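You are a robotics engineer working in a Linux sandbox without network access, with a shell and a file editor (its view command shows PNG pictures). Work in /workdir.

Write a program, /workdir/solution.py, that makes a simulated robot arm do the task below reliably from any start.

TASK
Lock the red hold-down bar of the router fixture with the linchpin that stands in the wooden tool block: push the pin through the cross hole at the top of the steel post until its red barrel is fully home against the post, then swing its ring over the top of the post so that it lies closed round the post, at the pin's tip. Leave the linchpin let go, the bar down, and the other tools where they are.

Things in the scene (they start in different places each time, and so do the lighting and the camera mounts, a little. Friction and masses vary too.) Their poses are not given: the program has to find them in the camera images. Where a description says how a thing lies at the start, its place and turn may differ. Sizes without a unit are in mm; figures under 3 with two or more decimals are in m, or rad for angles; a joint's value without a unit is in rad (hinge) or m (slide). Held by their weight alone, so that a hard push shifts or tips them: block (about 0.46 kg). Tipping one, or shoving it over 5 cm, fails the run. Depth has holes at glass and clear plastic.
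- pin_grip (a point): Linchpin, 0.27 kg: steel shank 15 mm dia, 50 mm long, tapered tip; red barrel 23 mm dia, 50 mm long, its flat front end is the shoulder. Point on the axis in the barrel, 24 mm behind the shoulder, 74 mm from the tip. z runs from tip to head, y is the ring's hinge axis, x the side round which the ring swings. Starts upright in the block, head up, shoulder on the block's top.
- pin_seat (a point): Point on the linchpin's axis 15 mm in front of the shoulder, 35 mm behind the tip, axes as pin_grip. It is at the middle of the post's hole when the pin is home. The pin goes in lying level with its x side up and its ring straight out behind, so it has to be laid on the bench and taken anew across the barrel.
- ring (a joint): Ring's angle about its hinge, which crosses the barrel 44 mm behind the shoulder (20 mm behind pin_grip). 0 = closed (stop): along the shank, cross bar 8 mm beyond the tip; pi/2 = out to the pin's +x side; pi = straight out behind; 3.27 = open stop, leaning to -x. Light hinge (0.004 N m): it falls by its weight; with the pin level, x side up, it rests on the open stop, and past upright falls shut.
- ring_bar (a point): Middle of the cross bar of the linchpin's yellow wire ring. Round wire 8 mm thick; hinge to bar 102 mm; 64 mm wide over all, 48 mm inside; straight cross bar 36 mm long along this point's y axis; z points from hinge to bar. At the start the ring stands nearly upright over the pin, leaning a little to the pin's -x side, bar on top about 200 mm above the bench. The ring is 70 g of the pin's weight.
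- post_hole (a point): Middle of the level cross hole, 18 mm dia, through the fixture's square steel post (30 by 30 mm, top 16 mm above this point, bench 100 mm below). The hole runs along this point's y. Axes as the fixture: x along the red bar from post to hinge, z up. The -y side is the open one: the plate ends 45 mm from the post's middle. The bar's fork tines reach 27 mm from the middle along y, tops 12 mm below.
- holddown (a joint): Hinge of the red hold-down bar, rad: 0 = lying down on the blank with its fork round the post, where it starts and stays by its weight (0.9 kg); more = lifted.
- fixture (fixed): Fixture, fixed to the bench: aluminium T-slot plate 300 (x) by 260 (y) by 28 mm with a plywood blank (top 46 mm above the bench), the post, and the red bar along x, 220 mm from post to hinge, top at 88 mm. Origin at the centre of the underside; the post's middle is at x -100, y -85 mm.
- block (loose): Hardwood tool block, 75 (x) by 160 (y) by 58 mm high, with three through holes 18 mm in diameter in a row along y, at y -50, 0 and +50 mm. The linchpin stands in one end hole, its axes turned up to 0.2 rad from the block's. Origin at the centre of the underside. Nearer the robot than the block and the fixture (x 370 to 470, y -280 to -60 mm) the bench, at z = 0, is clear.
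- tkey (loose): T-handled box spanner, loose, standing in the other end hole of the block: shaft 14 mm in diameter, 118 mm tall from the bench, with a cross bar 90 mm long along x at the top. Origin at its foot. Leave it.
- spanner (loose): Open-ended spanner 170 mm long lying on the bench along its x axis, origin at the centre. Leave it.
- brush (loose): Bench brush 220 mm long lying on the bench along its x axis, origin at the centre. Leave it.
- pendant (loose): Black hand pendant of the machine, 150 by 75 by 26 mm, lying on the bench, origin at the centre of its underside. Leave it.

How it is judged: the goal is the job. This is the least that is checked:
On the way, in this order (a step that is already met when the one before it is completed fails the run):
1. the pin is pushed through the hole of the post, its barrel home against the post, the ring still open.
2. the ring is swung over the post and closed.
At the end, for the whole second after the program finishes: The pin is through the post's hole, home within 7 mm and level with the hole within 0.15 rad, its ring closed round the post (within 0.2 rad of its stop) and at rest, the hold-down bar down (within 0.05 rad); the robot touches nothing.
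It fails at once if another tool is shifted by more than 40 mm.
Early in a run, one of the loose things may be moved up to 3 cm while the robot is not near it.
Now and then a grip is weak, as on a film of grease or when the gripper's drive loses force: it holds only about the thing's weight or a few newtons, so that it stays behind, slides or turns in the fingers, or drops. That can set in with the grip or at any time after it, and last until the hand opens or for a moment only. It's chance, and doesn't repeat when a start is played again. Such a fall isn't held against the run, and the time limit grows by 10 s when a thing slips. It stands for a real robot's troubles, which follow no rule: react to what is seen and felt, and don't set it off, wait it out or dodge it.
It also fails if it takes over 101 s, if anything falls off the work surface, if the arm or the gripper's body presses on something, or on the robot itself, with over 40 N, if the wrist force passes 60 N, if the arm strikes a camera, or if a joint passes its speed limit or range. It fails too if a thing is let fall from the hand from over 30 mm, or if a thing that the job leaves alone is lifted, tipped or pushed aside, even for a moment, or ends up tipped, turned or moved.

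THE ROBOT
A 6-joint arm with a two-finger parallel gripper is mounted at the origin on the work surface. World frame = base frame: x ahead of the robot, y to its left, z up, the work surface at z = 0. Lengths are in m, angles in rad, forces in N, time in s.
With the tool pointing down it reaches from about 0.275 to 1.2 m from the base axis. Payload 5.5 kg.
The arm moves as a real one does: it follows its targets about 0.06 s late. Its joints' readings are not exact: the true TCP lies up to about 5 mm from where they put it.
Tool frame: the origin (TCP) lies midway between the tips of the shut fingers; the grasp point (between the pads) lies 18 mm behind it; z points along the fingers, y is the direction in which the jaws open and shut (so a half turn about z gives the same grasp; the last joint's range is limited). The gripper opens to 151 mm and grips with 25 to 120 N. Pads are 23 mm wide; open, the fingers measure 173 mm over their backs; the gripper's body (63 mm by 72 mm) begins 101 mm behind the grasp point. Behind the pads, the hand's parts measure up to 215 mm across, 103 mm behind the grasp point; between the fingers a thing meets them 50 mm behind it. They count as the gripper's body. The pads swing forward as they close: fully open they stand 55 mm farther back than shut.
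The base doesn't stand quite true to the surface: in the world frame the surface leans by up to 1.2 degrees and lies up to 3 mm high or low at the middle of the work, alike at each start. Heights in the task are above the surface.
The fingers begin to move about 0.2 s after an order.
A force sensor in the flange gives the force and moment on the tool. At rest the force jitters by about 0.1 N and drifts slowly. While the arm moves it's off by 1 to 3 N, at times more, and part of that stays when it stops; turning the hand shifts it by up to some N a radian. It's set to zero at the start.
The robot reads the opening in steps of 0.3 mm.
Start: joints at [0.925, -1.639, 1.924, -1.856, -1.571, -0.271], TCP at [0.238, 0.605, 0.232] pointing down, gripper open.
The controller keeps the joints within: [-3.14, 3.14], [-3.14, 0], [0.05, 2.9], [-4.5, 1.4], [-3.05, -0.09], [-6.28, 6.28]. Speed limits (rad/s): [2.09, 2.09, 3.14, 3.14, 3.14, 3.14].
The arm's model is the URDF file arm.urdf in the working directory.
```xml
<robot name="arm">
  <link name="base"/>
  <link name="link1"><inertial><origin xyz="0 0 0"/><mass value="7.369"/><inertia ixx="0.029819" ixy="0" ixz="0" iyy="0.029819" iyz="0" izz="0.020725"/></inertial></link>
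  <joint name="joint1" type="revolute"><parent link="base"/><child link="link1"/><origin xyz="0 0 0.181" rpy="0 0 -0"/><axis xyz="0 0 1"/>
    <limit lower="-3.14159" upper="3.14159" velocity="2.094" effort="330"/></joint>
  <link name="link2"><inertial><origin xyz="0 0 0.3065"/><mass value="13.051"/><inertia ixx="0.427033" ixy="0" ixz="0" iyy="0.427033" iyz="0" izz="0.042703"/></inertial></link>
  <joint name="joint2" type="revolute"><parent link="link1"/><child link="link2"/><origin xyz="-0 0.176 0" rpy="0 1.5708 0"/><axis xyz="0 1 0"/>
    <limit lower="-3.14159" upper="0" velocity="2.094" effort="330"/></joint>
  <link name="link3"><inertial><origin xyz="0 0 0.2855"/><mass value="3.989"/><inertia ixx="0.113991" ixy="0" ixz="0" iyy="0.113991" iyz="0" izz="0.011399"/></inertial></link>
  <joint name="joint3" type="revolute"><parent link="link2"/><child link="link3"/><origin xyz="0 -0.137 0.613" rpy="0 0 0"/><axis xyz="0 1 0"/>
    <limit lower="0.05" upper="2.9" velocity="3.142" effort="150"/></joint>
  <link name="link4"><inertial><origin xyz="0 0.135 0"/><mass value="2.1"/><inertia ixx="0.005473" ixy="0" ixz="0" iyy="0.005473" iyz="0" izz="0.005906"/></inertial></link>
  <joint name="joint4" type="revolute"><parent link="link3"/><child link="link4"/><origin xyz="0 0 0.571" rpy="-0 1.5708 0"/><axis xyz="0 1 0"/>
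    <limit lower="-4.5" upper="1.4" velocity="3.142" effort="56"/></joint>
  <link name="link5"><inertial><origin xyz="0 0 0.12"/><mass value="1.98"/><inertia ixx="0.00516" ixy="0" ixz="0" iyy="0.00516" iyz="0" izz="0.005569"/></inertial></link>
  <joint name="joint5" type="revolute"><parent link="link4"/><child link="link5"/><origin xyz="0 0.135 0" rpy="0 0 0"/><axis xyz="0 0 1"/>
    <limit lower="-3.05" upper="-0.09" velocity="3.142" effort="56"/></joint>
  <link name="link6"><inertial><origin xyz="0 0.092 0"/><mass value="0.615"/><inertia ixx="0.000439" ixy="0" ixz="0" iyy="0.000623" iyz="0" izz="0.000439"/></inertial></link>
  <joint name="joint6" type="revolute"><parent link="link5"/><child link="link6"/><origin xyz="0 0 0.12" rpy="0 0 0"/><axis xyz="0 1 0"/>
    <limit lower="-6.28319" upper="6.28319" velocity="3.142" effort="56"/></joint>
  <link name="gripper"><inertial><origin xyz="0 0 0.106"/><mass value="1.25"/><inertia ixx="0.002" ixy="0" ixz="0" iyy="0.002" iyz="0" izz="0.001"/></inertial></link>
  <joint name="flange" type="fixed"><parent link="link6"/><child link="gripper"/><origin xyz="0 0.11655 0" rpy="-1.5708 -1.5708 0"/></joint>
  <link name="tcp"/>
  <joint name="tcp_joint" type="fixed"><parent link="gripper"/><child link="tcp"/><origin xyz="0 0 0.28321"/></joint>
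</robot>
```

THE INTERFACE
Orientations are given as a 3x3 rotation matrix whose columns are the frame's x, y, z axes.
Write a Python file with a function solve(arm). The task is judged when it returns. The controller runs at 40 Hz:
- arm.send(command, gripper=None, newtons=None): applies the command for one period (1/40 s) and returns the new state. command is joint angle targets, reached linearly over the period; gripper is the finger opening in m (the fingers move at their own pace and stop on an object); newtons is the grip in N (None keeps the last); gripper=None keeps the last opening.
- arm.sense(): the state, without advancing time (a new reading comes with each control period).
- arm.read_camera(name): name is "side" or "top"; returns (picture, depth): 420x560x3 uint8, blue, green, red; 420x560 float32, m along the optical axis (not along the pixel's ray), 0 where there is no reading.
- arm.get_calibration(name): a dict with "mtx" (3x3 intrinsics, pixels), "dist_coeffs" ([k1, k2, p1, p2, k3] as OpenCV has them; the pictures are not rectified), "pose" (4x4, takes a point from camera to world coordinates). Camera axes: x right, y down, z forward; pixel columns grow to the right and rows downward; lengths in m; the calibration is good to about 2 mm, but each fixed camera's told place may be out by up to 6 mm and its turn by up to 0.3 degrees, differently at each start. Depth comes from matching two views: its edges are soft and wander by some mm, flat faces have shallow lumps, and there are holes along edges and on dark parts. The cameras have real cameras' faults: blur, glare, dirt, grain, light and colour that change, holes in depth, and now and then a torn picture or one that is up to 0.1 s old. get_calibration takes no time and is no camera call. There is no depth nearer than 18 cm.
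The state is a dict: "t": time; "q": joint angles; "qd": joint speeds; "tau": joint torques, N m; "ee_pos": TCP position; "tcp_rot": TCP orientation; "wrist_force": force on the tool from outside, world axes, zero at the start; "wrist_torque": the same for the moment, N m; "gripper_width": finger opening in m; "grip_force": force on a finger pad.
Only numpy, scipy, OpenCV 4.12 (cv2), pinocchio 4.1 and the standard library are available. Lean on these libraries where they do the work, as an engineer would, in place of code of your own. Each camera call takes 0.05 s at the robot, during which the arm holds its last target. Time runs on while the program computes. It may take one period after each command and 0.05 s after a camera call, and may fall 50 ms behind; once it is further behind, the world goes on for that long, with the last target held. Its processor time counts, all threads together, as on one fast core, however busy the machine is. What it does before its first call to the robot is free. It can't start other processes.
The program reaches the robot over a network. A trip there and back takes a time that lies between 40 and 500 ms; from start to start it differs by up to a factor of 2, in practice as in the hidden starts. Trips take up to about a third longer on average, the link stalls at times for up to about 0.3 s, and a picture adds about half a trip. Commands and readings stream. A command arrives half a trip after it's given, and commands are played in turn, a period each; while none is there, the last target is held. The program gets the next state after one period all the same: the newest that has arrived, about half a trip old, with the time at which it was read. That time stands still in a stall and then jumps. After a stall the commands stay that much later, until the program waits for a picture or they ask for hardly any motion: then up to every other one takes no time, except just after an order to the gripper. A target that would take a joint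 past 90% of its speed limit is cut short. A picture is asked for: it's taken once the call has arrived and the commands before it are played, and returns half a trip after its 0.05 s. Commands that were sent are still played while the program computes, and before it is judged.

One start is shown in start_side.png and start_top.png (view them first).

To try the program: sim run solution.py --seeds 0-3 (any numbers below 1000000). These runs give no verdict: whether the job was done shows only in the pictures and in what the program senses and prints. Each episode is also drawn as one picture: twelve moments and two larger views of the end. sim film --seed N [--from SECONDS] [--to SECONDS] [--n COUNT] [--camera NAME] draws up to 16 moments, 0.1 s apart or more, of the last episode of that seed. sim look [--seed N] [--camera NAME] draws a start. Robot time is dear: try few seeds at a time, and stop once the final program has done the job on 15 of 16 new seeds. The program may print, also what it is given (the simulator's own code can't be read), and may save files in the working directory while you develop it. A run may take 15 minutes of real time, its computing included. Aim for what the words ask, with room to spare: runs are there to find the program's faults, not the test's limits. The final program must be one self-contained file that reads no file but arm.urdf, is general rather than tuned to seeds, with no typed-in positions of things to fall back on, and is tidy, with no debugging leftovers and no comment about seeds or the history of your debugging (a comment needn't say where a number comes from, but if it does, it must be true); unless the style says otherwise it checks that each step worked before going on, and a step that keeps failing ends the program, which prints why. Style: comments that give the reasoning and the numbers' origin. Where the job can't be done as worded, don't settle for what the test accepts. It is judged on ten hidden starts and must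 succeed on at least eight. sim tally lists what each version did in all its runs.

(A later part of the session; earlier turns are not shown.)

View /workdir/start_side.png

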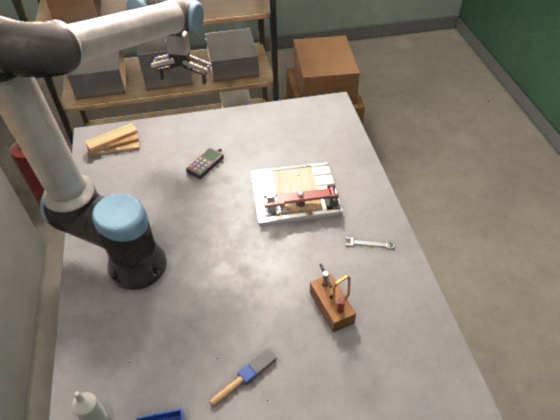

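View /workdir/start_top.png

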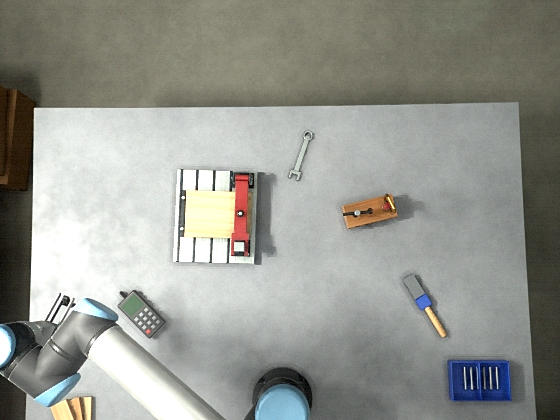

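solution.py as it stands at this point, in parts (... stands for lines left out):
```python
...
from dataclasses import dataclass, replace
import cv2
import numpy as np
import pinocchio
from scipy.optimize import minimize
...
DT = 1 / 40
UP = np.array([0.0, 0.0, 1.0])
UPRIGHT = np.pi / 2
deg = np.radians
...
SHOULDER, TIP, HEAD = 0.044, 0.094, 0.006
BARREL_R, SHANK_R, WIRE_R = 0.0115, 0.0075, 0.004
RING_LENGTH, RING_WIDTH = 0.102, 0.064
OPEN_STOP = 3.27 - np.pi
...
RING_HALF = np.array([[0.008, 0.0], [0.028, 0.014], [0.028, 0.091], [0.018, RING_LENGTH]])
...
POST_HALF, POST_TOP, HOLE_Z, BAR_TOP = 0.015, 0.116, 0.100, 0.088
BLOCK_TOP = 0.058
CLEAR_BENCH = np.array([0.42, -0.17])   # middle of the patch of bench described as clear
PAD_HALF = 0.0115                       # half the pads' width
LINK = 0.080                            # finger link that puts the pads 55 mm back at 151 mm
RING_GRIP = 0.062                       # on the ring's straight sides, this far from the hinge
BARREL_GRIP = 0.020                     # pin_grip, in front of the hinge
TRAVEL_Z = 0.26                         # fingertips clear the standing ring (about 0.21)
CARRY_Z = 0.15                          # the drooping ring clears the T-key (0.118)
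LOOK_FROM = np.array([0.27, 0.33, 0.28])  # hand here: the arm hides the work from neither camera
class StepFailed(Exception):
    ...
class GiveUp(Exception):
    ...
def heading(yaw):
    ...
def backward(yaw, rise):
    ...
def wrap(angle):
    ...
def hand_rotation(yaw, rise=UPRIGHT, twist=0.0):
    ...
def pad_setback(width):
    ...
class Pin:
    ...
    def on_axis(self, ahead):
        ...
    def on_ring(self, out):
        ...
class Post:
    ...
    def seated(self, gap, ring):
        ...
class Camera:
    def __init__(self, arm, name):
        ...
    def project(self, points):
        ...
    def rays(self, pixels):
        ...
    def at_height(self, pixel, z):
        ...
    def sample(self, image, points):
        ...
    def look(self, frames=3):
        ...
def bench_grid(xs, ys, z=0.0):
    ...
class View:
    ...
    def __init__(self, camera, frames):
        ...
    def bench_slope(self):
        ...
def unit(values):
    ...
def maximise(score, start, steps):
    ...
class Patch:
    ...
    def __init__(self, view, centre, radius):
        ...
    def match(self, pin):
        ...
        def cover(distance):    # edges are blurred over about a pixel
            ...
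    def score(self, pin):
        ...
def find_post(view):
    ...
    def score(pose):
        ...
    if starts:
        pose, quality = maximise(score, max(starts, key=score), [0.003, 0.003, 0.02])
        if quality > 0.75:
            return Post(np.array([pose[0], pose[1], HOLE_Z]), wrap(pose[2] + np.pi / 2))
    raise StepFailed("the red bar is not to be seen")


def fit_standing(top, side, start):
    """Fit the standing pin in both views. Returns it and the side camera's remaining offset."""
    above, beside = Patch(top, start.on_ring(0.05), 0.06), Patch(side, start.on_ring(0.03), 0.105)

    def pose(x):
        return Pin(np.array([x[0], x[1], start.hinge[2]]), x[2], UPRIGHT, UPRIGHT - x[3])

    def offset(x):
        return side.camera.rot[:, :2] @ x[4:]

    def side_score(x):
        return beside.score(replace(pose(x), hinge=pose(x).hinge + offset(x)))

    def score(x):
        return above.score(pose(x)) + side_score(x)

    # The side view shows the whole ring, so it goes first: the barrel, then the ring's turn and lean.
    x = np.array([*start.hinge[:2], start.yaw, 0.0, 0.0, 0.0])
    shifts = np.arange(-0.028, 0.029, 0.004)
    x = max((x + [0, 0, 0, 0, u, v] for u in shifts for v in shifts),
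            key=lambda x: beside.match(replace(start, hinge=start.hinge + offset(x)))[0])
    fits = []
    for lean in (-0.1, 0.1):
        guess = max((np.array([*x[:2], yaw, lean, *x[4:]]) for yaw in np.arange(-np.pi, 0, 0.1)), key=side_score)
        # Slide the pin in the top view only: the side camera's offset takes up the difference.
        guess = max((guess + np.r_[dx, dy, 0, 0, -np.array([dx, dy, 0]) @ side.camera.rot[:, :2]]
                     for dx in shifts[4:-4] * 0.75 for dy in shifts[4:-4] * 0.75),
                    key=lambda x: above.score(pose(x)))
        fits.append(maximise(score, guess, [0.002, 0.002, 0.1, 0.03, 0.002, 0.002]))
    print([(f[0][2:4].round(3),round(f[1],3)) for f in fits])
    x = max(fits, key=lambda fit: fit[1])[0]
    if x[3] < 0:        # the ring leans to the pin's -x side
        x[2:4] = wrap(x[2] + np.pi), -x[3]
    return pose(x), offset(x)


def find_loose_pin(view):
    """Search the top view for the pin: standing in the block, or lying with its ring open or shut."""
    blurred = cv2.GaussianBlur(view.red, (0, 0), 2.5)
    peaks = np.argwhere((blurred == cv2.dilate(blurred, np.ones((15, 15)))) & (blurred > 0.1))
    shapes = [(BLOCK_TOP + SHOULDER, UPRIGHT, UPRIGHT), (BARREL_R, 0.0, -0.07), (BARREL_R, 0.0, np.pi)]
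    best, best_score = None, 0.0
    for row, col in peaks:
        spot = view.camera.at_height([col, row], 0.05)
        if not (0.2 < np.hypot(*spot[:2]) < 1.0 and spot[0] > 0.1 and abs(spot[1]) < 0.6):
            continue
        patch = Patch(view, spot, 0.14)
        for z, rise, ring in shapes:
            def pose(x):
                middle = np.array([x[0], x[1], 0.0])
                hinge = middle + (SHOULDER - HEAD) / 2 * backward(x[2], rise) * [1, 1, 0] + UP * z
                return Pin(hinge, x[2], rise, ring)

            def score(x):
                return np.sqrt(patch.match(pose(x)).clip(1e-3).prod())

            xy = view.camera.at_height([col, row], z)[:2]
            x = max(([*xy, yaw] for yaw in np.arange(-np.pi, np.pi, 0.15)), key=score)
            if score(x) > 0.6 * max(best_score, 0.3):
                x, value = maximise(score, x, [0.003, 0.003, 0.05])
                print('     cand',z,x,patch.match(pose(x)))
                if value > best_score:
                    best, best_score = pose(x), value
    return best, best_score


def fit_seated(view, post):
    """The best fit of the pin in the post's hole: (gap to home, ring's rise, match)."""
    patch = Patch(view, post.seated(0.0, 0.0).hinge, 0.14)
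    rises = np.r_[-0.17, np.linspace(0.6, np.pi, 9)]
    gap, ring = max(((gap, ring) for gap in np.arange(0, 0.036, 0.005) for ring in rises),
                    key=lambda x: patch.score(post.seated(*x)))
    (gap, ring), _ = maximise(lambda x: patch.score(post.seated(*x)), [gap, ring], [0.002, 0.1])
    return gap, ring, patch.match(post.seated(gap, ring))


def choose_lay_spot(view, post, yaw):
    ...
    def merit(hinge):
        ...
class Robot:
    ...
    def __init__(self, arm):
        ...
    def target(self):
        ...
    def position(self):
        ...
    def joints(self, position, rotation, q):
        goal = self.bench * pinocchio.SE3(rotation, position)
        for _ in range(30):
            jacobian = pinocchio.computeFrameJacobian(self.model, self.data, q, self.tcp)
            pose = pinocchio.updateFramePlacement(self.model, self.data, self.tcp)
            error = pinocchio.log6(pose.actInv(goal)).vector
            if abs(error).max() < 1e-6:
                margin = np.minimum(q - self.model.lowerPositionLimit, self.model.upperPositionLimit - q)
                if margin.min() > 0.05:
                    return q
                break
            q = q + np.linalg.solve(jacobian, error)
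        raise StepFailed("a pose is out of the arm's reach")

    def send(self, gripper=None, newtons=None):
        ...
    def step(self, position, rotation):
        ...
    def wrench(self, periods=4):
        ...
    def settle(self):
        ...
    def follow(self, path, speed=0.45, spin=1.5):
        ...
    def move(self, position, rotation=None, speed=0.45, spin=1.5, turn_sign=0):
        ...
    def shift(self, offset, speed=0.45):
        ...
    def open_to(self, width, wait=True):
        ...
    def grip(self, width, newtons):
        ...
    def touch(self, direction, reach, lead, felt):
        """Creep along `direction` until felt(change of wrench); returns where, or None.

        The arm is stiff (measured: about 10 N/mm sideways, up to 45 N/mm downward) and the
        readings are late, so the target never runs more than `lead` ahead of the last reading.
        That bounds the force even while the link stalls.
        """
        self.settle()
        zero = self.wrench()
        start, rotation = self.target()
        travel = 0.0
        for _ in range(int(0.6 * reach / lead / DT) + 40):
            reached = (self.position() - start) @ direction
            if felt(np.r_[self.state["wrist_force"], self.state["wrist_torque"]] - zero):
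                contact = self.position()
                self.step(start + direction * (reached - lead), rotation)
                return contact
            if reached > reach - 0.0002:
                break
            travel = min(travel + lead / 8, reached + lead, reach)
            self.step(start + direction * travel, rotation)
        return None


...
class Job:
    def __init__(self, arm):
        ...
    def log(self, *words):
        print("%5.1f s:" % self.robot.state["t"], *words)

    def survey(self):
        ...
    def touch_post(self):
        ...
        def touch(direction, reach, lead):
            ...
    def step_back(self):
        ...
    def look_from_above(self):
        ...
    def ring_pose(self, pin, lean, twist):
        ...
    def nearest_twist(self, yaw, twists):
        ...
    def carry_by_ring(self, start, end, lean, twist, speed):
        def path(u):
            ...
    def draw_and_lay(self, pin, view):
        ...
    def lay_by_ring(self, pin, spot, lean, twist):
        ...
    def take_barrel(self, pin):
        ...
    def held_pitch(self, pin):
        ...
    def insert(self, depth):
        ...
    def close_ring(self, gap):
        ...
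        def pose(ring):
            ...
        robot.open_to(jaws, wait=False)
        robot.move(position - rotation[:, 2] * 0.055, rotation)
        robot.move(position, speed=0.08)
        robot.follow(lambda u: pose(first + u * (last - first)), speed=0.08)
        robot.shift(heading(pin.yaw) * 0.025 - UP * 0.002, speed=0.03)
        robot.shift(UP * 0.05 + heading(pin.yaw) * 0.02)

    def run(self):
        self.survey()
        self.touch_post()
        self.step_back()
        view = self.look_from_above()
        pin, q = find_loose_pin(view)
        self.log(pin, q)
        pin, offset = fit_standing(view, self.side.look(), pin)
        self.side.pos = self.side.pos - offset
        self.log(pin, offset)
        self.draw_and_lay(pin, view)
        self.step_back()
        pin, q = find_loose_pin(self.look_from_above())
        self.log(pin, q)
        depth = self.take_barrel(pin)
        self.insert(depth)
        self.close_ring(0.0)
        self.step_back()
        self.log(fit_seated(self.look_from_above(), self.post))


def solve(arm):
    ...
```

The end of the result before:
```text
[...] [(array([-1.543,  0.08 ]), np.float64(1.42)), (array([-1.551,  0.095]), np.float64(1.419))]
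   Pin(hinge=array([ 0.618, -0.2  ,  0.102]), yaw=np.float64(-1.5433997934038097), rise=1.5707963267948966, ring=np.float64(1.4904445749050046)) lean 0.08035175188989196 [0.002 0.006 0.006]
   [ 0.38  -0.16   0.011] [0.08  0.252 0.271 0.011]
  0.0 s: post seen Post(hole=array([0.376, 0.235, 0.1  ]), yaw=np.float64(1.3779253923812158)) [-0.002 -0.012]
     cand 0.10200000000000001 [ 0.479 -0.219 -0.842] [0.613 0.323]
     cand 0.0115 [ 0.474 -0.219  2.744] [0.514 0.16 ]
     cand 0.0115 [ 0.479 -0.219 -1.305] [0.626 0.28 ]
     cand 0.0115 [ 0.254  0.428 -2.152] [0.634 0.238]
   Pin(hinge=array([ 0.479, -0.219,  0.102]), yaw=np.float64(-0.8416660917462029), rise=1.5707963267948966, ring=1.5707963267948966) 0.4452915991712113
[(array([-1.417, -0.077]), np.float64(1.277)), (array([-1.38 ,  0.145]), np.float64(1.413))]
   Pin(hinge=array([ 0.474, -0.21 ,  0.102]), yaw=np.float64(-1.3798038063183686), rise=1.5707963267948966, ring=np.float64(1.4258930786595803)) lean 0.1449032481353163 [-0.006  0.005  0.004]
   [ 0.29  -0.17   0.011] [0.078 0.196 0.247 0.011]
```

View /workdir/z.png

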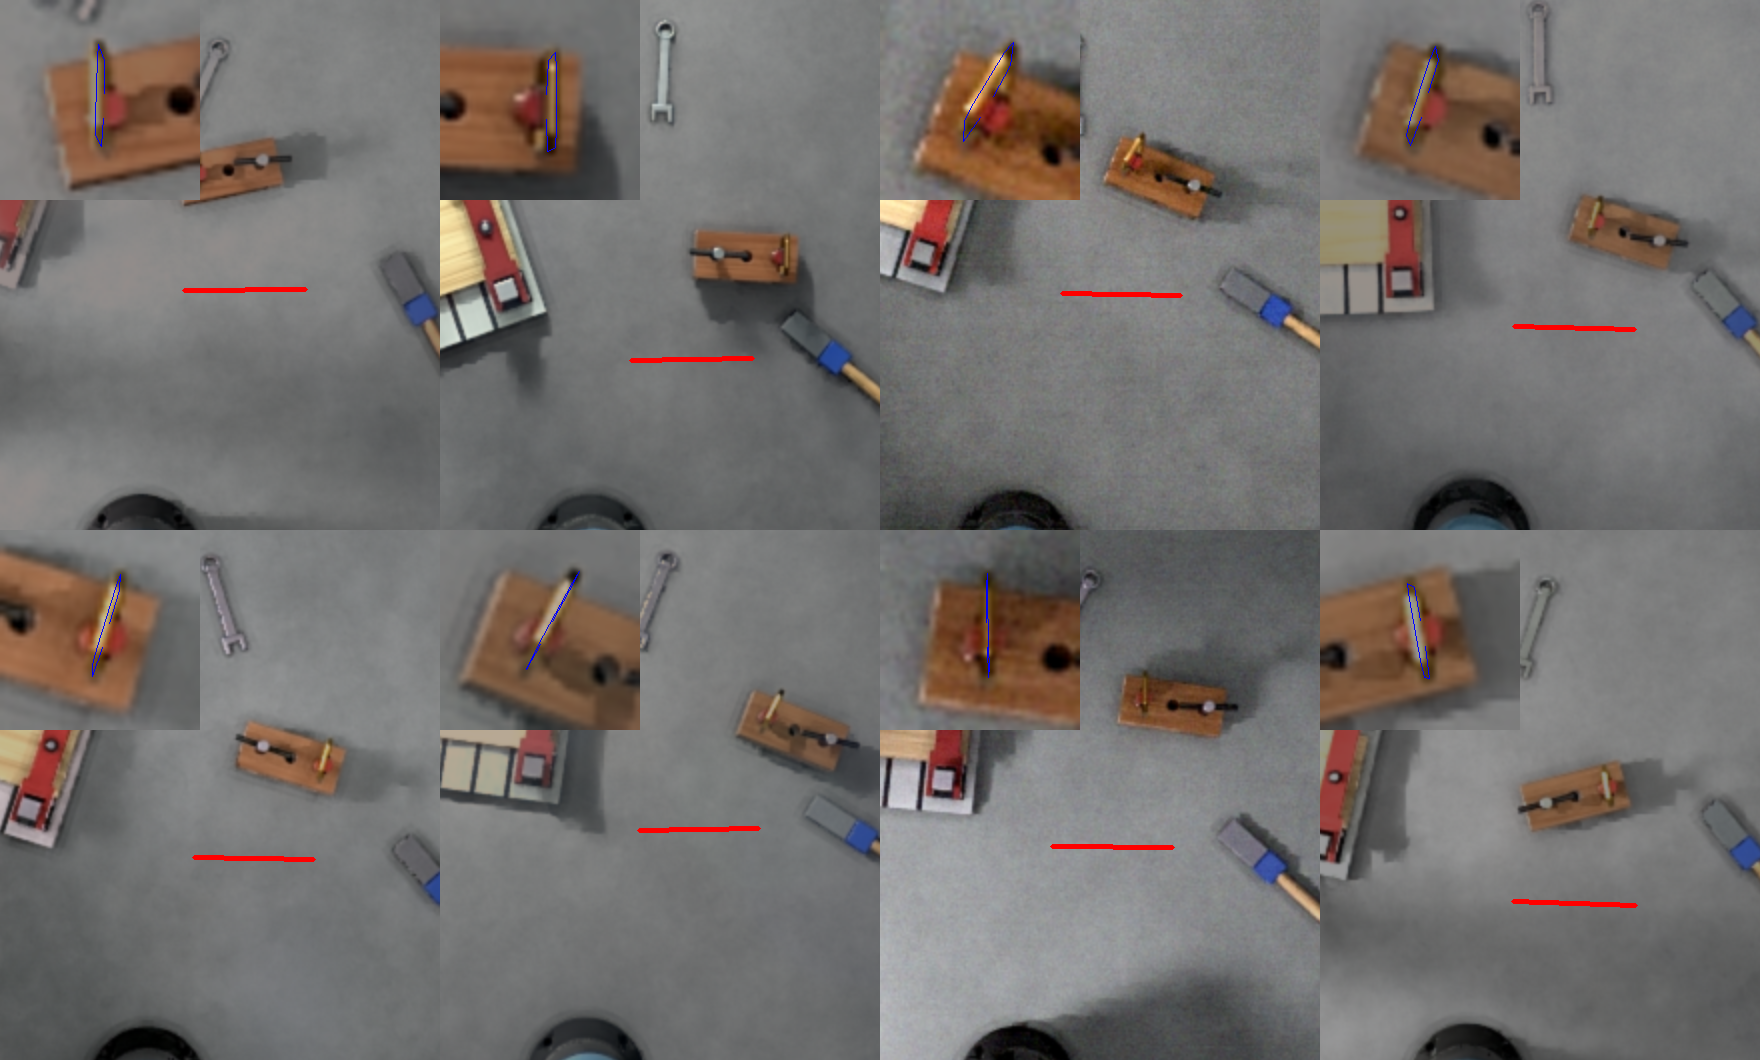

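```bash
cd /workdir; python3 - <<'E'
s=open('solution.py').read()
a=s.index("def find_loose_pin");b=s.index("def fit_seated")
s=s[:a]+'''def fit_lying(view, pixel):
    """Fit a pin lying on the bench, ring open or shut, to the red spot at `pixel`."""
    middle = view.camera.at_height(pixel, BARREL_R)
    patch = Patch(view, middle, 0.14)

    def pose(x, ring):
        hinge = np.array([x[0], x[1], BARREL_R]) - (SHOULDER - HEAD) / 2 * heading(x[2])
        return Pin(hinge, x[2], 0.0, ring)

    fits = []
    for ring in (-0.07, np.pi):     # open, the cross bar rests on the bench
        def score(x):
            return patch.score(pose(x, ring))
        x = max(([*middle[:2], yaw] for yaw in np.arange(-np.pi, np.pi, 0.1)), key=score)
        x, value = maximise(score, x, [0.003, 0.003, 0.05])
        fits.append((pose(x, ring), value))
    return max(fits, key=lambda fit: fit[1])


def red_spots(view):
    """Red spots within reach in the top view, as (pixel, whether wood lies all round it)."""
    blurred = cv2.GaussianBlur(view.red, (0, 0), 2.5)
    circle = np.array([heading(angle) for angle in np.arange(0, 2 * np.pi, 0.2)]) * 0.024
    for row, col in np.argwhere((blurred == cv2.dilate(blurred, np.ones((21, 21)))) & (blurred > 0.11)):
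        spot = view.camera.at_height([col, row], BLOCK_TOP)
        if 0.2 < np.hypot(*spot[:2]) < 1.0 and spot[0] > 0.1 and abs(spot[1]) < 0.6:
            b, _, r = np.median(view.camera.sample(view.image, (spot + circle)[None])[0], axis=0)
            yield [col, row], r > 1.4 * b


'''+s[b:]
s=s.replace('''def fit_standing(top, side, start):
    """Fit the standing pin in both views. Returns it and the side camera's remaining offset."""
''','''def fit_standing(top, side, pixel):
    """Fit the standing pin in both views: (pin, score, the side camera's remaining offset)."""
    start = Pin(top.camera.at_height(pixel, BLOCK_TOP + SHOULDER), 0.0, UPRIGHT, UPRIGHT)
''').replace('''    print([(f[0][2:4].round(3),round(f[1],3)) for f in fits])
    x = max(fits, key=lambda fit: fit[1])[0]''','''    x, value = max(fits, key=lambda fit: fit[1])''').replace("return pose(x), offset(x)","return pose(x), value / 2, offset(x)")
a=s.index("    def run(self):");b=s.index("def solve")
s=s[:a]+'''    def find_pin(self, view):
        fits = []
        for pixel, in_wood in red_spots(view):
            if in_wood:
                pin, score, offset = fit_standing(view, self.side.look(), pixel)
                if score > 0.5:
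                    self.side.pos = self.side.pos - offset
                fits.append((pin, score))
            else:
                fits.append(fit_lying(view, pixel))
        self.log(fits)
        return max(fits, key=lambda fit: fit[1])[0]

    def run(self):
        self.survey()
        self.touch_post()
        self.step_back()
        view = self.look_from_above()
        self.draw_and_lay(self.find_pin(view), view)
        self.step_back()
        depth = self.take_barrel(self.find_pin(self.look_from_above()))
        self.insert(depth)
        self.close_ring(0.0)
        self.step_back()
        self.log(fit_seated(self.look_from_above(), self.post))


'''+s[b:]
open('solution.py','w').write(s)
E
cat > wrap.txt <<'E'


_solve = solve
def solve(arm):
    import pickle, time, sys
    np.set_printoptions(precision=3, suppress=True, linewidth=250, legacy='1.25')
    fn = 'data/r_%d.pkl' % (time.time_ns() // 1000 % 10**10); print('LOG', fn)
    fh = open(fn, 'wb')
    def put(x): pickle.dump(x, fh); fh.flush()
    class W:
        def sense(s): return arm.sense()
        def get_calibration(s, n):
            c = arm.get_calibration(n); put(('cal', n, c)); return c
        def read_camera(s, n):
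            r = arm.read_camera(n); put(('im', n, arm.sense()['t'], r[0], r[1].astype('f2') if arm.sense()['t'] < 2 else None)); return r
        def send(s, q, g=None, n=None):
            f = sys._getframe(); names = []
            while f: names.append(f.f_code.co_name); f = f.f_back
            q, g, n = HOOK(names, arm.sense(), q, g, n)
            r = arm.send(q, g, n); put(('s', '/'.join(names[2:7][::-1]), np.array(q), g, r)); return r
    _solve(W())
def HOOK(names, s, q, g, n): return q, g, n
E
cat > go.sh <<'E'
#!/bin/bash
cat solution.py wrap.txt $2 > dev.py; sim run dev.py --seeds $1
E
chmod +x go.sh; ./go.sh 3
```

```text
seed 3: ran (2.48 s, 0.11 s of it while the program computed)
  peaks (forces smoothed over 0.04 s; joint_speed as a share of its limit): {'wrist_N': 0.24, 'joint_speed': 0.0}
  printed:
    LOG data/r_2029823591.pkl
      0.0 s: post seen Post(hole=array([0.411, 0.111, 0.1  ]), yaw=1.6315572113461645) [-0.004 -0.014]
    Stopped: a pose is out of the arm's reach
seed 3 drawn, picture: /workdir/pics/film_11_3.png
1 run
```

```bash
cd /workdir; python3 - <<'E'
import solution as S,pickle,numpy as np,pinocchio as pin
class A:
    def sense(s):return pickle.load(open('data/g0.pkl','rb'))['s']
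r=S.Robot(A());p,R=r.target();print(p,R,r.model.lowerPositionLimit,r.model.upperPositionLimit,r.model.velocityLimit)
q=r.q
J=pin.computeFrameJacobian(r.model,r.data,q,r.tcp);print(pin.updateFramePlacement(r.model,r.data,r.tcp))
print(r.joints(p+[0,0,.01],R,q))
print(S.hand_rotation(1.63))
E
```

```text
[0.23796579 0.60487683 0.23200031] [[ 3.66064677e-01  9.30589411e-01 -6.55030481e-06]
 [ 9.30589411e-01 -3.66064677e-01 -2.02314634e-05]
 [-2.12250208e-05  1.31037981e-06 -1.00000000e+00]] [-3.14159 -3.14159  0.05    -4.5     -3.05    -6.28319] [ 3.14159  0.       2.9      1.4     -0.09     6.28319] [2.094 2.094 3.142 3.142 3.142 3.142]
  R =
    0.366065     0.930589  -6.5503e-06
    0.930589    -0.366065 -2.02315e-05
 -2.1225e-05  1.31038e-06           -1
  p = 0.237966 0.604877    0.232

Traceback (most recent call last):
  File "<stdin>", line 7, in <module>
  File "/workdir/solution.py", line 409, in joints
    raise StepFailed("a pose is out of the arm's reach")
solution.StepFailed: a pose is out of the arm's reach
```

```bash
cd /workdir; python3 - <<'E'
s=open('solution.py').read()
s=s.replace('''            pose = pinocchio.updateFramePlacement(self.model, self.data, self.tcp)
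            error = pinocchio.log6(pose.actInv(goal)).vector''','''            pinocchio.framesForwardKinematics(self.model, self.data, q)
            error = pinocchio.log6(self.data.oMf[self.tcp].actInv(goal)).vector''')
open('solution.py','w').write(s)
E
./go.sh 3
```

```text
seed 3: ran (14.46 s, 0.1 s of it while the program computed)
  peaks (forces smoothed over 0.04 s; joint_speed as a share of its limit): {'wrist_N': 23.12, 'joint_speed': 0.7}
  printed:
    LOG data/r_2045817622.pkl
      0.0 s: post seen Post(hole=array([0.411, 0.111, 0.1  ]), yaw=1.6315572113461645) [-0.004 -0.014]
    Stopped: the hand ran into something
seed 3 drawn, picture: /workdir/pics/film_12_3.png
1 run
```

```bash
cd /workdir; cat > lg.py <<'E'
import pickle,sys,numpy as np
np.set_printoptions(precision=2,suppress=True,linewidth=220)
def load(fn):
    f=open(fn,'rb');L=[]
    while 1:
        try:L.append(pickle.load(f))
        except Exception:return L
if __name__=='__main__':
    L=load(sys.argv[1]);a,b,k=float(sys.argv[2]),float(sys.argv[3]),int(sys.argv[4])
    for i,x in enumerate([x for x in L if x[0]=='s']):
        s=x[4]
        if a<=s['t']<=b and i%k==0:print('%.2f'%s['t'],x[1][-42:],s['ee_pos']*1e3,s['wrist_force'],s['wrist_torque'],'%.1f %.1f'%(s['gripper_width']*1e3,s['grip_force']))
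E
python3 lg.py data/r_2045817622.pkl 2 15 7
```

```text
2.08 run/touch_post/move/follow/step [347.91 295.49 202.25] [-2.01  0.14  0.17] [-0.12 -0.04  0.  ] 33.9 0.0
2.26 run/touch_post/move/follow/step [380.7  202.69 193.21] [ 1.8  -1.14 -1.44] [-0.3  -0.11  0.01] 5.8 0.0
2.44 run/touch_post/move/follow/step [403.12 138.87 186.96] [-0.39 -2.83 -0.41] [-0.36 -0.13  0.02] 0.0 0.0
2.61 run/touch_post/move/follow/step [411.25 115.76 184.66] [-0.05 -0.62 -1.19] [-0.21 -0.1   0.01] 0.0 0.0
2.79 run/touch_post/move/follow/step [412.44 113.33 182.5 ] [-0.65 -0.63  2.34] [0.03 0.03 0.01] -0.0 0.0
2.97 run/touch_post/move/follow/step [412.39 112.95 148.88] [-0.04 -0.72 -2.15] [ 0.02 -0.01  0.01] 0.0 0.0
3.14 run/touch_post/touch/touch/settle [411.03 112.79 124.97] [-0.97 -0.41 -1.68] [ 0.03  0.01 -0.  ] -0.0 0.0
3.32 run/touch_post/touch/touch/wrench [411.79 112.7  125.41] [-0.73 -0.47 -0.29] [ 0.03 -0.01  0.01] 0.0 0.0
3.48 run/touch_post/touch/touch/step [411.81 112.7  125.47] [-0.71 -0.55 -0.66] [ 0.03 -0.01  0.02] 0.0 0.0
3.67 run/touch_post/touch/touch/step [411.82 112.69 124.85] [-1.41 -0.31 -0.6 ] [0.04 0.02 0.01] 0.0 0.0
3.84 run/touch_post/touch/touch/step [411.82 112.67 124.16] [-1.38  0.09 -0.51] [0.04 0.   0.01] 0.0 0.0
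4.01 run/touch_post/touch/touch/step [411.82 112.66 123.48] [-0.88  0.15 -0.37] [0.03 0.   0.01] 0.0 0.0
4.19 run/touch_post/touch/touch/step [411.82 112.65 122.73] [-0.97  0.45 -0.39] [ 0.03 -0.    0.01] 0.0 0.0
4.36 run/touch_post/touch/touch/step [411.81 112.65 122.03] [-1.17 -0.27 -0.13] [0.03 0.01 0.01] 0.0 0.0
4.53 run/touch_post/touch/touch/step [411.8  112.64 121.31] [-1.72 -0.13  0.06] [0.04 0.01 0.02] 0.0 0.0
4.71 run/touch_post/touch/touch/step [411.8  112.62 120.57] [-1.29  0.46 -0.24] [0.03 0.01 0.01] 0.0 0.0
4.89 run/touch_post/touch/touch/step [411.79 112.62 119.82] [-1.23  0.84  0.03] [0.04 0.01 0.01] 0.0 0.0
5.07 run/touch_post/move/follow/step [411.92 112.59 119.32] [-5.62  0.84  9.72] [0.31 1.88 0.  ] 0.0 5.0
5.23 run/touch_post/move/follow/step [411.82 112.64 120.1 ] [-0.92  0.13 -0.74] [ 0.04 -0.01  0.  ] 0.0 0.0
5.40 run/touch_post/move/follow/step [411.86 112.71 126.44] [-0.61 -0.    0.35] [0.02 0.   0.01] 0.0 0.0
5.58 run/touch_post/move/follow/step [412.45 102.24 127.53] [-0.55  2.76 -1.09] [ 0.43  0.03 -0.  ] 0.0 0.0
5.77 run/touch_post/move/follow/step [414.42  71.4  127.97] [-0.64 -2.36 -0.19] [-0.44 -0.04  0.  ] 0.0 0.0
5.94 run/touch_post/touch/touch/settle [414.99  68.94 119.7 ] [0.2  0.64 0.27] [ 0.01 -0.08  0.  ] 0.0 0.0
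6.12 run/touch_post/touch/touch/settle [414.11  69.13 110.65] [-0.73  0.6  -0.13] [ 0.05 -0.01  0.01] 0.0 0.0
6.29 run/touch_post/touch/touch/step [414.4   69.06 110.95] [-0.69  0.7   0.06] [ 0.04  0.   -0.  ] -0.0 0.0
6.46 run/touch_post/touch/touch/step [414.36  69.63 110.95] [-0.46  0.3   0.25] [ 0.03 -0.01  0.01] 0.0 0.0
6.63 run/touch_post/touch/touch/step [414.26  71.28 110.91] [-0.24  0.91  0.25] [ 0.04 -0.01  0.01] 0.0 0.0
6.82 run/touch_post/touch/touch/step [414.16  72.97 110.89] [-0.99 -0.22 -0.13] [0.04 0.   0.01] 0.0 0.0
6.98 run/touch_post/touch/touch/step [414.07  74.46 110.88] [-0.91 -0.12 -0.54] [ 0.02 -0.02  0.  ] -0.0 0.0
7.17 run/touch_post/touch/touch/step [413.96  76.13 110.85] [-0.85 -0.9  -0.74] [ 0.   -0.01  0.  ] 0.0 0.0
7.32 run/touch_post/touch/touch/step [413.86  77.53 110.81] [-1.05 -0.59 -0.98] [ 0.01 -0.    0.01] 0.0 0.0
7.51 run/touch_post/touch/touch/step [413.81  78.81 110.83] [-1.02 -0.98 -1.36] [-0.04 -0.01  0.  ] 0.0 0.0
7.68 run/touch_post/touch/touch/step [413.74  79.85 110.8 ] [-0.88 -0.42 -0.4 ] [ 0.01  0.   -0.  ] 0.0 0.0
7.85 run/touch_post/touch/touch/step [413.66  81.24 110.79] [-0.66 -0.5  -0.75] [ 0.04 -0.01  0.  ] 0.0 0.0
8.03 run/touch_post/touch/touch/step [413.57  82.6  110.76] [-0.71 -0.56 -0.49] [ 0.04 -0.    0.  ] 0.0 0.0
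8.22 run/touch_post/touch/touch/step [413.5   83.89 110.76] [-0.97 -0.67 -1.19] [ 0.02 -0.    0.01] 0.0 0.0
8.39 run/touch_post/touch/touch/step [413.41  85.28 110.73] [-0.73 -1.08 -0.63] [ 0.03 -0.01  0.  ] 0.0 0.0
8.56 run/touch_post/touch/touch/step [413.34  86.5  110.72] [-0.51 -0.4  -1.44] [ 0.01 -0.01  0.01] -0.0 0.0
8.74 run/touch_post/touch/touch/step [413.24  87.9  110.68] [-0.87  0.39 -1.01] [0.04 0.   0.02] 0.0 0.0
8.92 run/touch_post/touch/touch/step [413.16  89.23 110.67] [-0.95 -0.04 -0.93] [0.04 0.   0.01] 0.0 0.0
9.09 run/touch_post/touch/touch/step [413.08  90.49 110.64] [-0.78 -0.02 -0.85] [ 0.01 -0.01  0.01] 0.0 0.0
9.25 run/touch_post/touch/touch/step [413.02  91.71 110.64] [-1.25 -0.34 -0.47] [0.02 0.01 0.  ] -0.0 0.0
9.44 touch_post/shift/move/follow/step [413.    92.37 110.7 ] [ -0.45 -12.73  -3.36] [-4.91 -0.29  0.05] -0.0 6.2
9.61 touch_post/shift/move/follow/step [413.04  90.02 110.89] [-1.08 -0.37 -1.04] [-0.02 -0.    0.  ] -0.0 0.0
9.79 touch_post/shift/move/follow/step [413.3   87.17 113.04] [-0.62  0.28 -2.01] [ 0.01 -0.05  0.01] 0.0 0.0
9.96 run/touch_post/move/follow/step [413.53  87.36 127.18] [-0.8  -0.13  1.46] [ 0.02 -0.03  0.01] 7.5 0.0
10.14 run/touch_post/move/follow/step [412.84  99.02 128.66] [-1.57 -1.21 -0.71] [-0.17 -0.01  0.01] 36.8 0.0
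10.32 solve/solve/run/touch_post/open_to [411.42 118.65 128.28] [-1.13  0.6  -0.92] [ 0.24  0.02 -0.01] 63.5 0.0
10.48 run/touch_post/move/follow/step [411.44 118.9  128.26] [-1.54 -0.4  -0.81] [0.03 0.   0.01] 64.1 0.0
10.66 run/touch_post/touch/touch/settle [411.98 118.58 114.05] [-0.64  0.12 -0.71] [ 0.04 -0.04  0.  ] 64.1 0.0
10.84 run/touch_post/touch/touch/settle [410.91 118.49 100.19] [-0.81  0.24 -0.52] [ 0.04 -0.    0.  ] 64.1 0.0
11.01 run/touch_post/touch/touch/step [411.33 118.46 100.57] [-0.66  0.41 -0.13] [ 0.04 -0.01  0.01] 64.1 0.0
11.18 run/touch_post/touch/touch/step [411.57 118.52 100.58] [-1.08  0.29 -0.37] [ 0.04  0.03 -0.  ] 64.1 0.0
11.37 run/touch_post/touch/touch/step [413.42 118.58 100.61] [-0.98  0.35 -0.45] [ 0.03 -0.02  0.01] 64.1 0.0
11.54 run/touch_post/touch/touch/step [414.95 118.68 100.57] [-1.51  0.07 -0.86] [ 0.03 -0.    0.02] 64.1 0.0
11.72 run/touch_post/touch/touch/step [416.52 118.78 100.59] [-1.68  0.38 -1.08] [0.02 0.02 0.01] 64.1 0.0
11.88 run/touch_post/touch/touch/step [418.08 118.86 100.58] [-1.02  0.18 -0.8 ] [0.02 0.02 0.  ] 64.1 0.0
12.07 run/touch_post/touch/touch/step [419.72 118.97 100.55] [-1.43 -0.2  -1.04] [0.03 0.01 0.01] 64.1 0.0
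12.23 run/touch_post/touch/touch/step [421.27 119.06 100.54] [-1.31 -0.29 -0.73] [0.03 0.02 0.02] 64.1 0.0
12.41 run/touch_post/touch/touch/step [422.87 119.16 100.53] [-1.   -0.41 -0.47] [ 0.02 -0.01  0.02] 64.1 0.0
12.59 run/touch_post/touch/touch/step [424.55 119.26 100.54] [-1.26  0.68 -1.49] [ 0.03 -0.    0.01] 64.1 0.0
12.77 run/touch_post/touch/touch/step [426.11 119.36 100.49] [-5.49 -0.37  2.85] [-0.09  1.72  0.01] 64.1 2.1
12.93 solve/run/touch_post/move/follow [426.2  119.29 100.27] [-10.36   1.54   9.09] [ 0.31  4.72 -0.09] 64.1 6.4
```

```bash
cd /workdir; python3 - <<'E'
s=open('solution.py').read()
s=s.replace('''                self.step(start + direction * (reached - lead), rotation)
                return contact''','''                self.step(start + direction * (reached - 0.0015), rotation)
                for _ in range(30):     # until the readings show it free again
                    self.send()
                    if (contact - self.position()) @ direction > 0.0005:
                        break
                return contact''')
s=s.replace('''        print("%5.1f s:" % self.robot.state["t"], *words)''','''        print("%5.1f s:" % self.robot.arm.sense()["t"], *words)''')
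open('solution.py','w').write(s)
E
./go.sh 3
```

```text
seed 3: ran (34.43 s, 0.52 s of it while the program computed)
  peaks (forces smoothed over 0.04 s; joint_speed as a share of its limit): {'wrist_N': 29.47, 'joint_speed': 0.73}
  printed:
    LOG data/r_2076832332.pkl
      0.9 s: post seen Post(hole=array([0.411, 0.111, 0.1  ]), yaw=1.6317216053017347) [-0.005 -0.014]
     13.9 s: post felt [-2.457  5.998  0.   ] [0.028 0.085 6.909]
     16.7 s: [(Pin(hinge=array([ 0.509, -0.184,  0.102]), yaw=-1.8695363238643927, rise=1.5707963267948966, ring=1.4477100365073197), 0.749854191440889), (Pin(hinge=array([0.272, 0.414, 0.011]), yaw=-2.2576720470571496, rise=0.0, ring=-0.07), 0.3180654924276836)]
     16.7 s: lay at [ 0.33  -0.17   0.011]
    grip 0.06119 73.01069996981823 [-1.962  0.553  8.678]
     22.2 s: lifted [  2.024  -1.395 -11.761] 75.11391673207982
     25.2 s: laid [-0.849  0.173 -2.677] 75.23706532854703 0.06119
     28.6 s: [(Pin(hinge=array([ 0.327, -0.169,  0.011]), yaw=-1.5720327320048924, rise=0.0, ring=-0.07), 0.9335082813924549), (Pin(hinge=array([0.271, 0.413, 0.011]), yaw=-2.2524898064926924, rise=0.0, ring=-0.07), 0.31834666415745094)]
    grip 0.01189 120.11541277170181 [-1.314 -0.755 22.531]
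    Stopped: the jaws closed to 12 mm, not 23
seed 3 drawn, picture: /workdir/pics/film_13_3.png
1 run
```

```bash
cd /workdir; python3 lg.py data/r_2076832332.pkl 19.5 22.4 4;  python3 lg.py data/r_2076832332.pkl 31 35 3; sim film --seed 3 --from 18.5 --to 26.5 --n 12
```

```text
19.57 run/draw_and_lay/move/follow/step [ 506.5  -191.58  267.26] [-0.46 -0.18 -0.25] [-1.39  0.43 -0.01] 94.0 0.0
19.66 run/draw_and_lay/move/follow/step [ 506.7  -191.37  266.15] [-0.38 -0.68  2.  ] [-1.35  0.43 -0.  ] 94.0 0.0
19.77 run/draw_and_lay/move/follow/step [ 507.47 -189.55  257.16] [ 0.34 -1.86  3.08] [-1.3  0.4  0. ] 94.0 0.0
19.86 run/draw_and_lay/move/follow/step [ 508.64 -185.95  240.69] [ 0.77 -0.71  2.22] [-1.31  0.4  -0.  ] 94.0 0.0
19.96 run/draw_and_lay/move/follow/step [ 510.23 -180.36  215.99] [-2.08 -0.83  1.47] [-1.37  0.44  0.  ] 94.0 0.0
20.06 run/draw_and_lay/move/follow/step [ 511.78 -174.32  189.98] [-0.66  0.6  -1.28] [-1.42  0.47  0.02] 94.0 0.0
20.16 run/draw_and_lay/move/follow/step [ 512.99 -169.35  168.86] [-0.48 -0.24 -1.85] [-1.45  0.46  0.  ] 94.0 0.0
20.26 solve/solve/run/draw_and_lay/settle [ 513.72 -166.61  156.94] [ 0.12 -1.04 -1.45] [-1.46  0.44 -0.  ] 94.0 0.0
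20.36 solve/solve/run/draw_and_lay/settle [ 513.98 -165.92  153.67] [-1.03  0.22 -0.21] [-1.39  0.45  0.02] 94.0 0.0
20.47 solve/solve/run/draw_and_lay/grip [ 514.2  -166.19  153.82] [-0.73 -0.06 -0.03] [-1.39  0.43  0.01] 94.0 0.0
20.56 solve/solve/run/draw_and_lay/grip [ 514.24 -166.26  153.91] [-0.74  0.18 -0.13] [-1.4   0.43  0.01] 94.0 0.0
20.66 solve/solve/run/draw_and_lay/grip [ 514.25 -166.27  153.94] [-0.76 -0.13 -0.19] [-1.39  0.43 -0.  ] 94.0 0.0
20.76 solve/solve/run/draw_and_lay/grip [ 514.25 -166.28  153.94] [-0.54 -0.05 -0.33] [-1.39  0.43 -0.  ] 90.2 0.0
20.87 solve/solve/run/draw_and_lay/grip [ 514.26 -166.27  153.95] [-0.45  0.06 -0.16] [-1.39  0.45  0.01] 73.1 0.0
20.97 solve/solve/run/draw_and_lay/grip [ 514.53 -166.38  154.36] [-1.53  0.56 10.07] [0.34 0.52 0.23] 61.2 72.9
21.06 solve/solve/run/draw_and_lay/grip [ 514.54 -166.48  154.42] [-1.93  0.53  8.56] [0.25 0.58 0.26] 61.2 73.0
21.16 solve/solve/run/draw_and_lay/wrench [ 514.54 -166.49  154.42] [-1.93  0.49  8.59] [0.24 0.58 0.24] 61.2 73.0
21.26 run/draw_and_lay/carry_by_ring/follow/step [ 514.54 -166.49  154.43] [-1.94  0.57  8.68] [0.24 0.58 0.26] 61.2 73.0
21.36 run/draw_and_lay/carry_by_ring/follow/step [ 514.54 -166.5   154.43] [-1.91  0.62  8.65] [0.24 0.57 0.25] 61.2 73.0
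21.46 run/draw_and_lay/carry_by_ring/follow/step [ 514.49 -166.46  154.55] [-0.63 -0.2   3.63] [-0.9   0.32  0.04] 61.2 73.9
21.57 run/draw_and_lay/carry_by_ring/follow/step [ 514.04 -166.07  156.4 ] [-0.67 -0.51 -3.43] [-1.89  0.61  0.01] 61.2 75.1
21.66 run/draw_and_lay/carry_by_ring/follow/step [ 514.01 -165.91  161.82] [-0.86 -0.57 -3.55] [-1.91  0.59 -0.  ] 61.2 75.1
21.77 run/draw_and_lay/carry_by_ring/follow/step [ 514.08 -165.78  172.42] [ 0.32 -0.31 -3.05] [-1.88  0.58 -0.01] 61.2 75.1
21.87 run/draw_and_lay/carry_by_ring/follow/step [ 514.22 -165.69  184.74] [ 0.49 -0.82 -3.29] [-1.84  0.57 -0.  ] 61.2 75.1
21.97 run/draw_and_lay/carry_by_ring/follow/step [ 514.35 -165.6   197.33] [-0.39  0.71 -2.65] [-1.8   0.56  0.  ] 61.2 75.1
22.07 run/draw_and_lay/carry_by_ring/follow/step [ 514.47 -165.52  208.03] [-0.01  0.03 -3.31] [-1.78  0.54 -0.  ] 61.2 75.1
22.16 run/draw_and_lay/carry_by_ring/follow/step [ 514.53 -165.48  214.78] [ 0.13 -0.88 -3.21] [-1.76  0.53 -0.01] 61.2 75.1
22.26 run/draw_and_lay/carry_by_ring/follow/step [ 514.55 -165.43  218.29] [-0.28 -0.05 -1.83] [-1.75  0.53 -0.01] 61.2 75.1
22.37 run/draw_and_lay/carry_by_ring/follow/step [ 514.4  -165.38  218.84] [ 0.24 -0.13 -2.68] [-1.86  0.52 -0.03] 61.2 75.1
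31.04 run/take_barrel/move/follow/step [ 328.16 -186.92  158.  ] [-1.76 -2.67 -0.26] [-0.01  0.02 -0.02] 46.1 0.0
31.11 run/take_barrel/move/follow/step [ 328.3  -187.17  156.87] [-1.22 -2.81  1.86] [-0.    0.01 -0.01] 46.1 0.0
31.18 run/take_barrel/move/follow/step [ 328.57 -187.71  149.11] [-2.01 -1.98  4.18] [-0.   -0.   -0.01] 46.1 0.0
31.26 run/take_barrel/move/follow/step [ 328.69 -188.22  131.08] [-2.58 -2.18  2.38] [-0.01  0.   -0.01] 46.1 0.0
31.34 run/take_barrel/move/follow/step [ 328.44 -188.46  101.75] [-0.83 -2.17  0.13] [ 0.    0.02 -0.02] 46.1 0.0
31.41 run/take_barrel/move/follow/step [ 328.01 -188.35   76.7 ] [-1.89 -2.39 -1.27] [ 0.02  0.03 -0.02] 46.1 0.0
31.48 run/take_barrel/move/follow/step [ 327.45 -188.03   53.26] [-1.86 -2.18 -4.11] [ 0.03  0.03 -0.01] 46.1 0.0
31.57 run/take_barrel/move/follow/step [ 327.04 -187.74   38.5 ] [-1.4  -3.56 -2.64] [-0.    0.02 -0.01] 46.1 0.0
31.62 run/take_barrel/move/follow/step [ 327.05 -187.89   35.39] [-1.84 -3.08 -1.87] [ 0.01  0.03 -0.01] 46.1 0.0
31.71 run/take_barrel/move/follow/step [ 327.41 -188.4    35.12] [-1.96 -3.46  0.24] [-0.02  0.   -0.01] 46.1 0.0
31.78 run/take_barrel/move/follow/step [ 327.65 -188.76   34.13] [-2.   -3.41  0.45] [-0.02  0.   -0.01] 46.1 0.0
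31.87 run/take_barrel/move/follow/step [ 327.71 -188.91   30.68] [-1.57 -3.08 -0.24] [-0.01  0.   -0.01] 46.1 0.0
31.94 run/take_barrel/move/follow/step [ 327.68 -188.95   25.92] [-1.45 -3.42 -0.87] [ 0.01  0.01 -0.01] 46.1 0.0
32.02 run/take_barrel/move/follow/step [ 327.6  -188.95   20.57] [-1.75 -2.53 -0.38] [ 0.01  0.01 -0.01] 46.1 0.0
32.08 run/take_barrel/move/follow/step [ 327.52 -188.91   16.23] [-2.31 -3.43 -1.13] [-0.01  0.03 -0.01] 46.1 0.0
32.17 solve/solve/run/take_barrel/settle [ 327.42 -188.88   12.41] [-1.98 -3.14 -0.86] [-0.01  0.01 -0.01] 46.1 0.0
32.23 solve/solve/run/take_barrel/settle [ 327.39 -188.86   11.05] [-1.91 -3.11 -0.96] [ 0.    0.02 -0.02] 46.1 0.0
32.32 solve/solve/run/take_barrel/grip [ 327.45 -188.95   10.66] [-2.16 -3.13 -0.66] [-0.01  0.01 -0.  ] 46.1 0.0
32.38 solve/solve/run/take_barrel/grip [ 327.49 -189.02   10.72] [-2.33 -3.22 -0.64] [-0.01  0.01 -0.02] 46.1 0.0
32.46 solve/solve/run/take_barrel/grip [ 327.51 -189.05   10.77] [-2.56 -3.13 -0.61] [-0.    0.03 -0.01] 46.1 0.0
32.54 solve/solve/run/take_barrel/grip [ 327.52 -189.05   10.76] [-2.44 -3.19 -0.61] [-0.    0.02 -0.02] 46.1 0.0
32.61 solve/solve/run/take_barrel/grip [ 327.52 -189.04   10.76] [-2.3  -3.21 -0.57] [-0.01  0.02 -0.03] 46.1 0.0
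32.68 solve/solve/run/take_barrel/grip [ 327.52 -189.04   10.75] [-2.25 -3.11 -0.39] [-0.02  0.02 -0.01] 38.3 0.0
32.77 solve/solve/run/take_barrel/grip [ 327.58 -189.05   10.77] [-3.28 -3.32  0.04] [-0.02  0.27 -0.01] 24.9 0.0
32.84 solve/solve/run/take_barrel/grip [ 328.2  -189.95   11.65] [-3.56  2.88 31.03] [ 2.08  0.77 -0.03] 15.4 92.9
32.92 solve/solve/run/take_barrel/grip [ 328.68 -190.63   12.28] [-1.29 -0.82 22.42] [ 0.73 -0.12 -0.01] 11.9 120.1
32.99 solve/solve/run/take_barrel/grip [ 328.7  -190.63   12.29] [-1.31 -0.76 22.53] [ 0.78 -0.07 -0.  ] 11.9 120.1
picture: /workdir/pics/part_0_3.png
```

View /workdir/pics/part_0_3.png

View /workdir/pics/film_13_3.png

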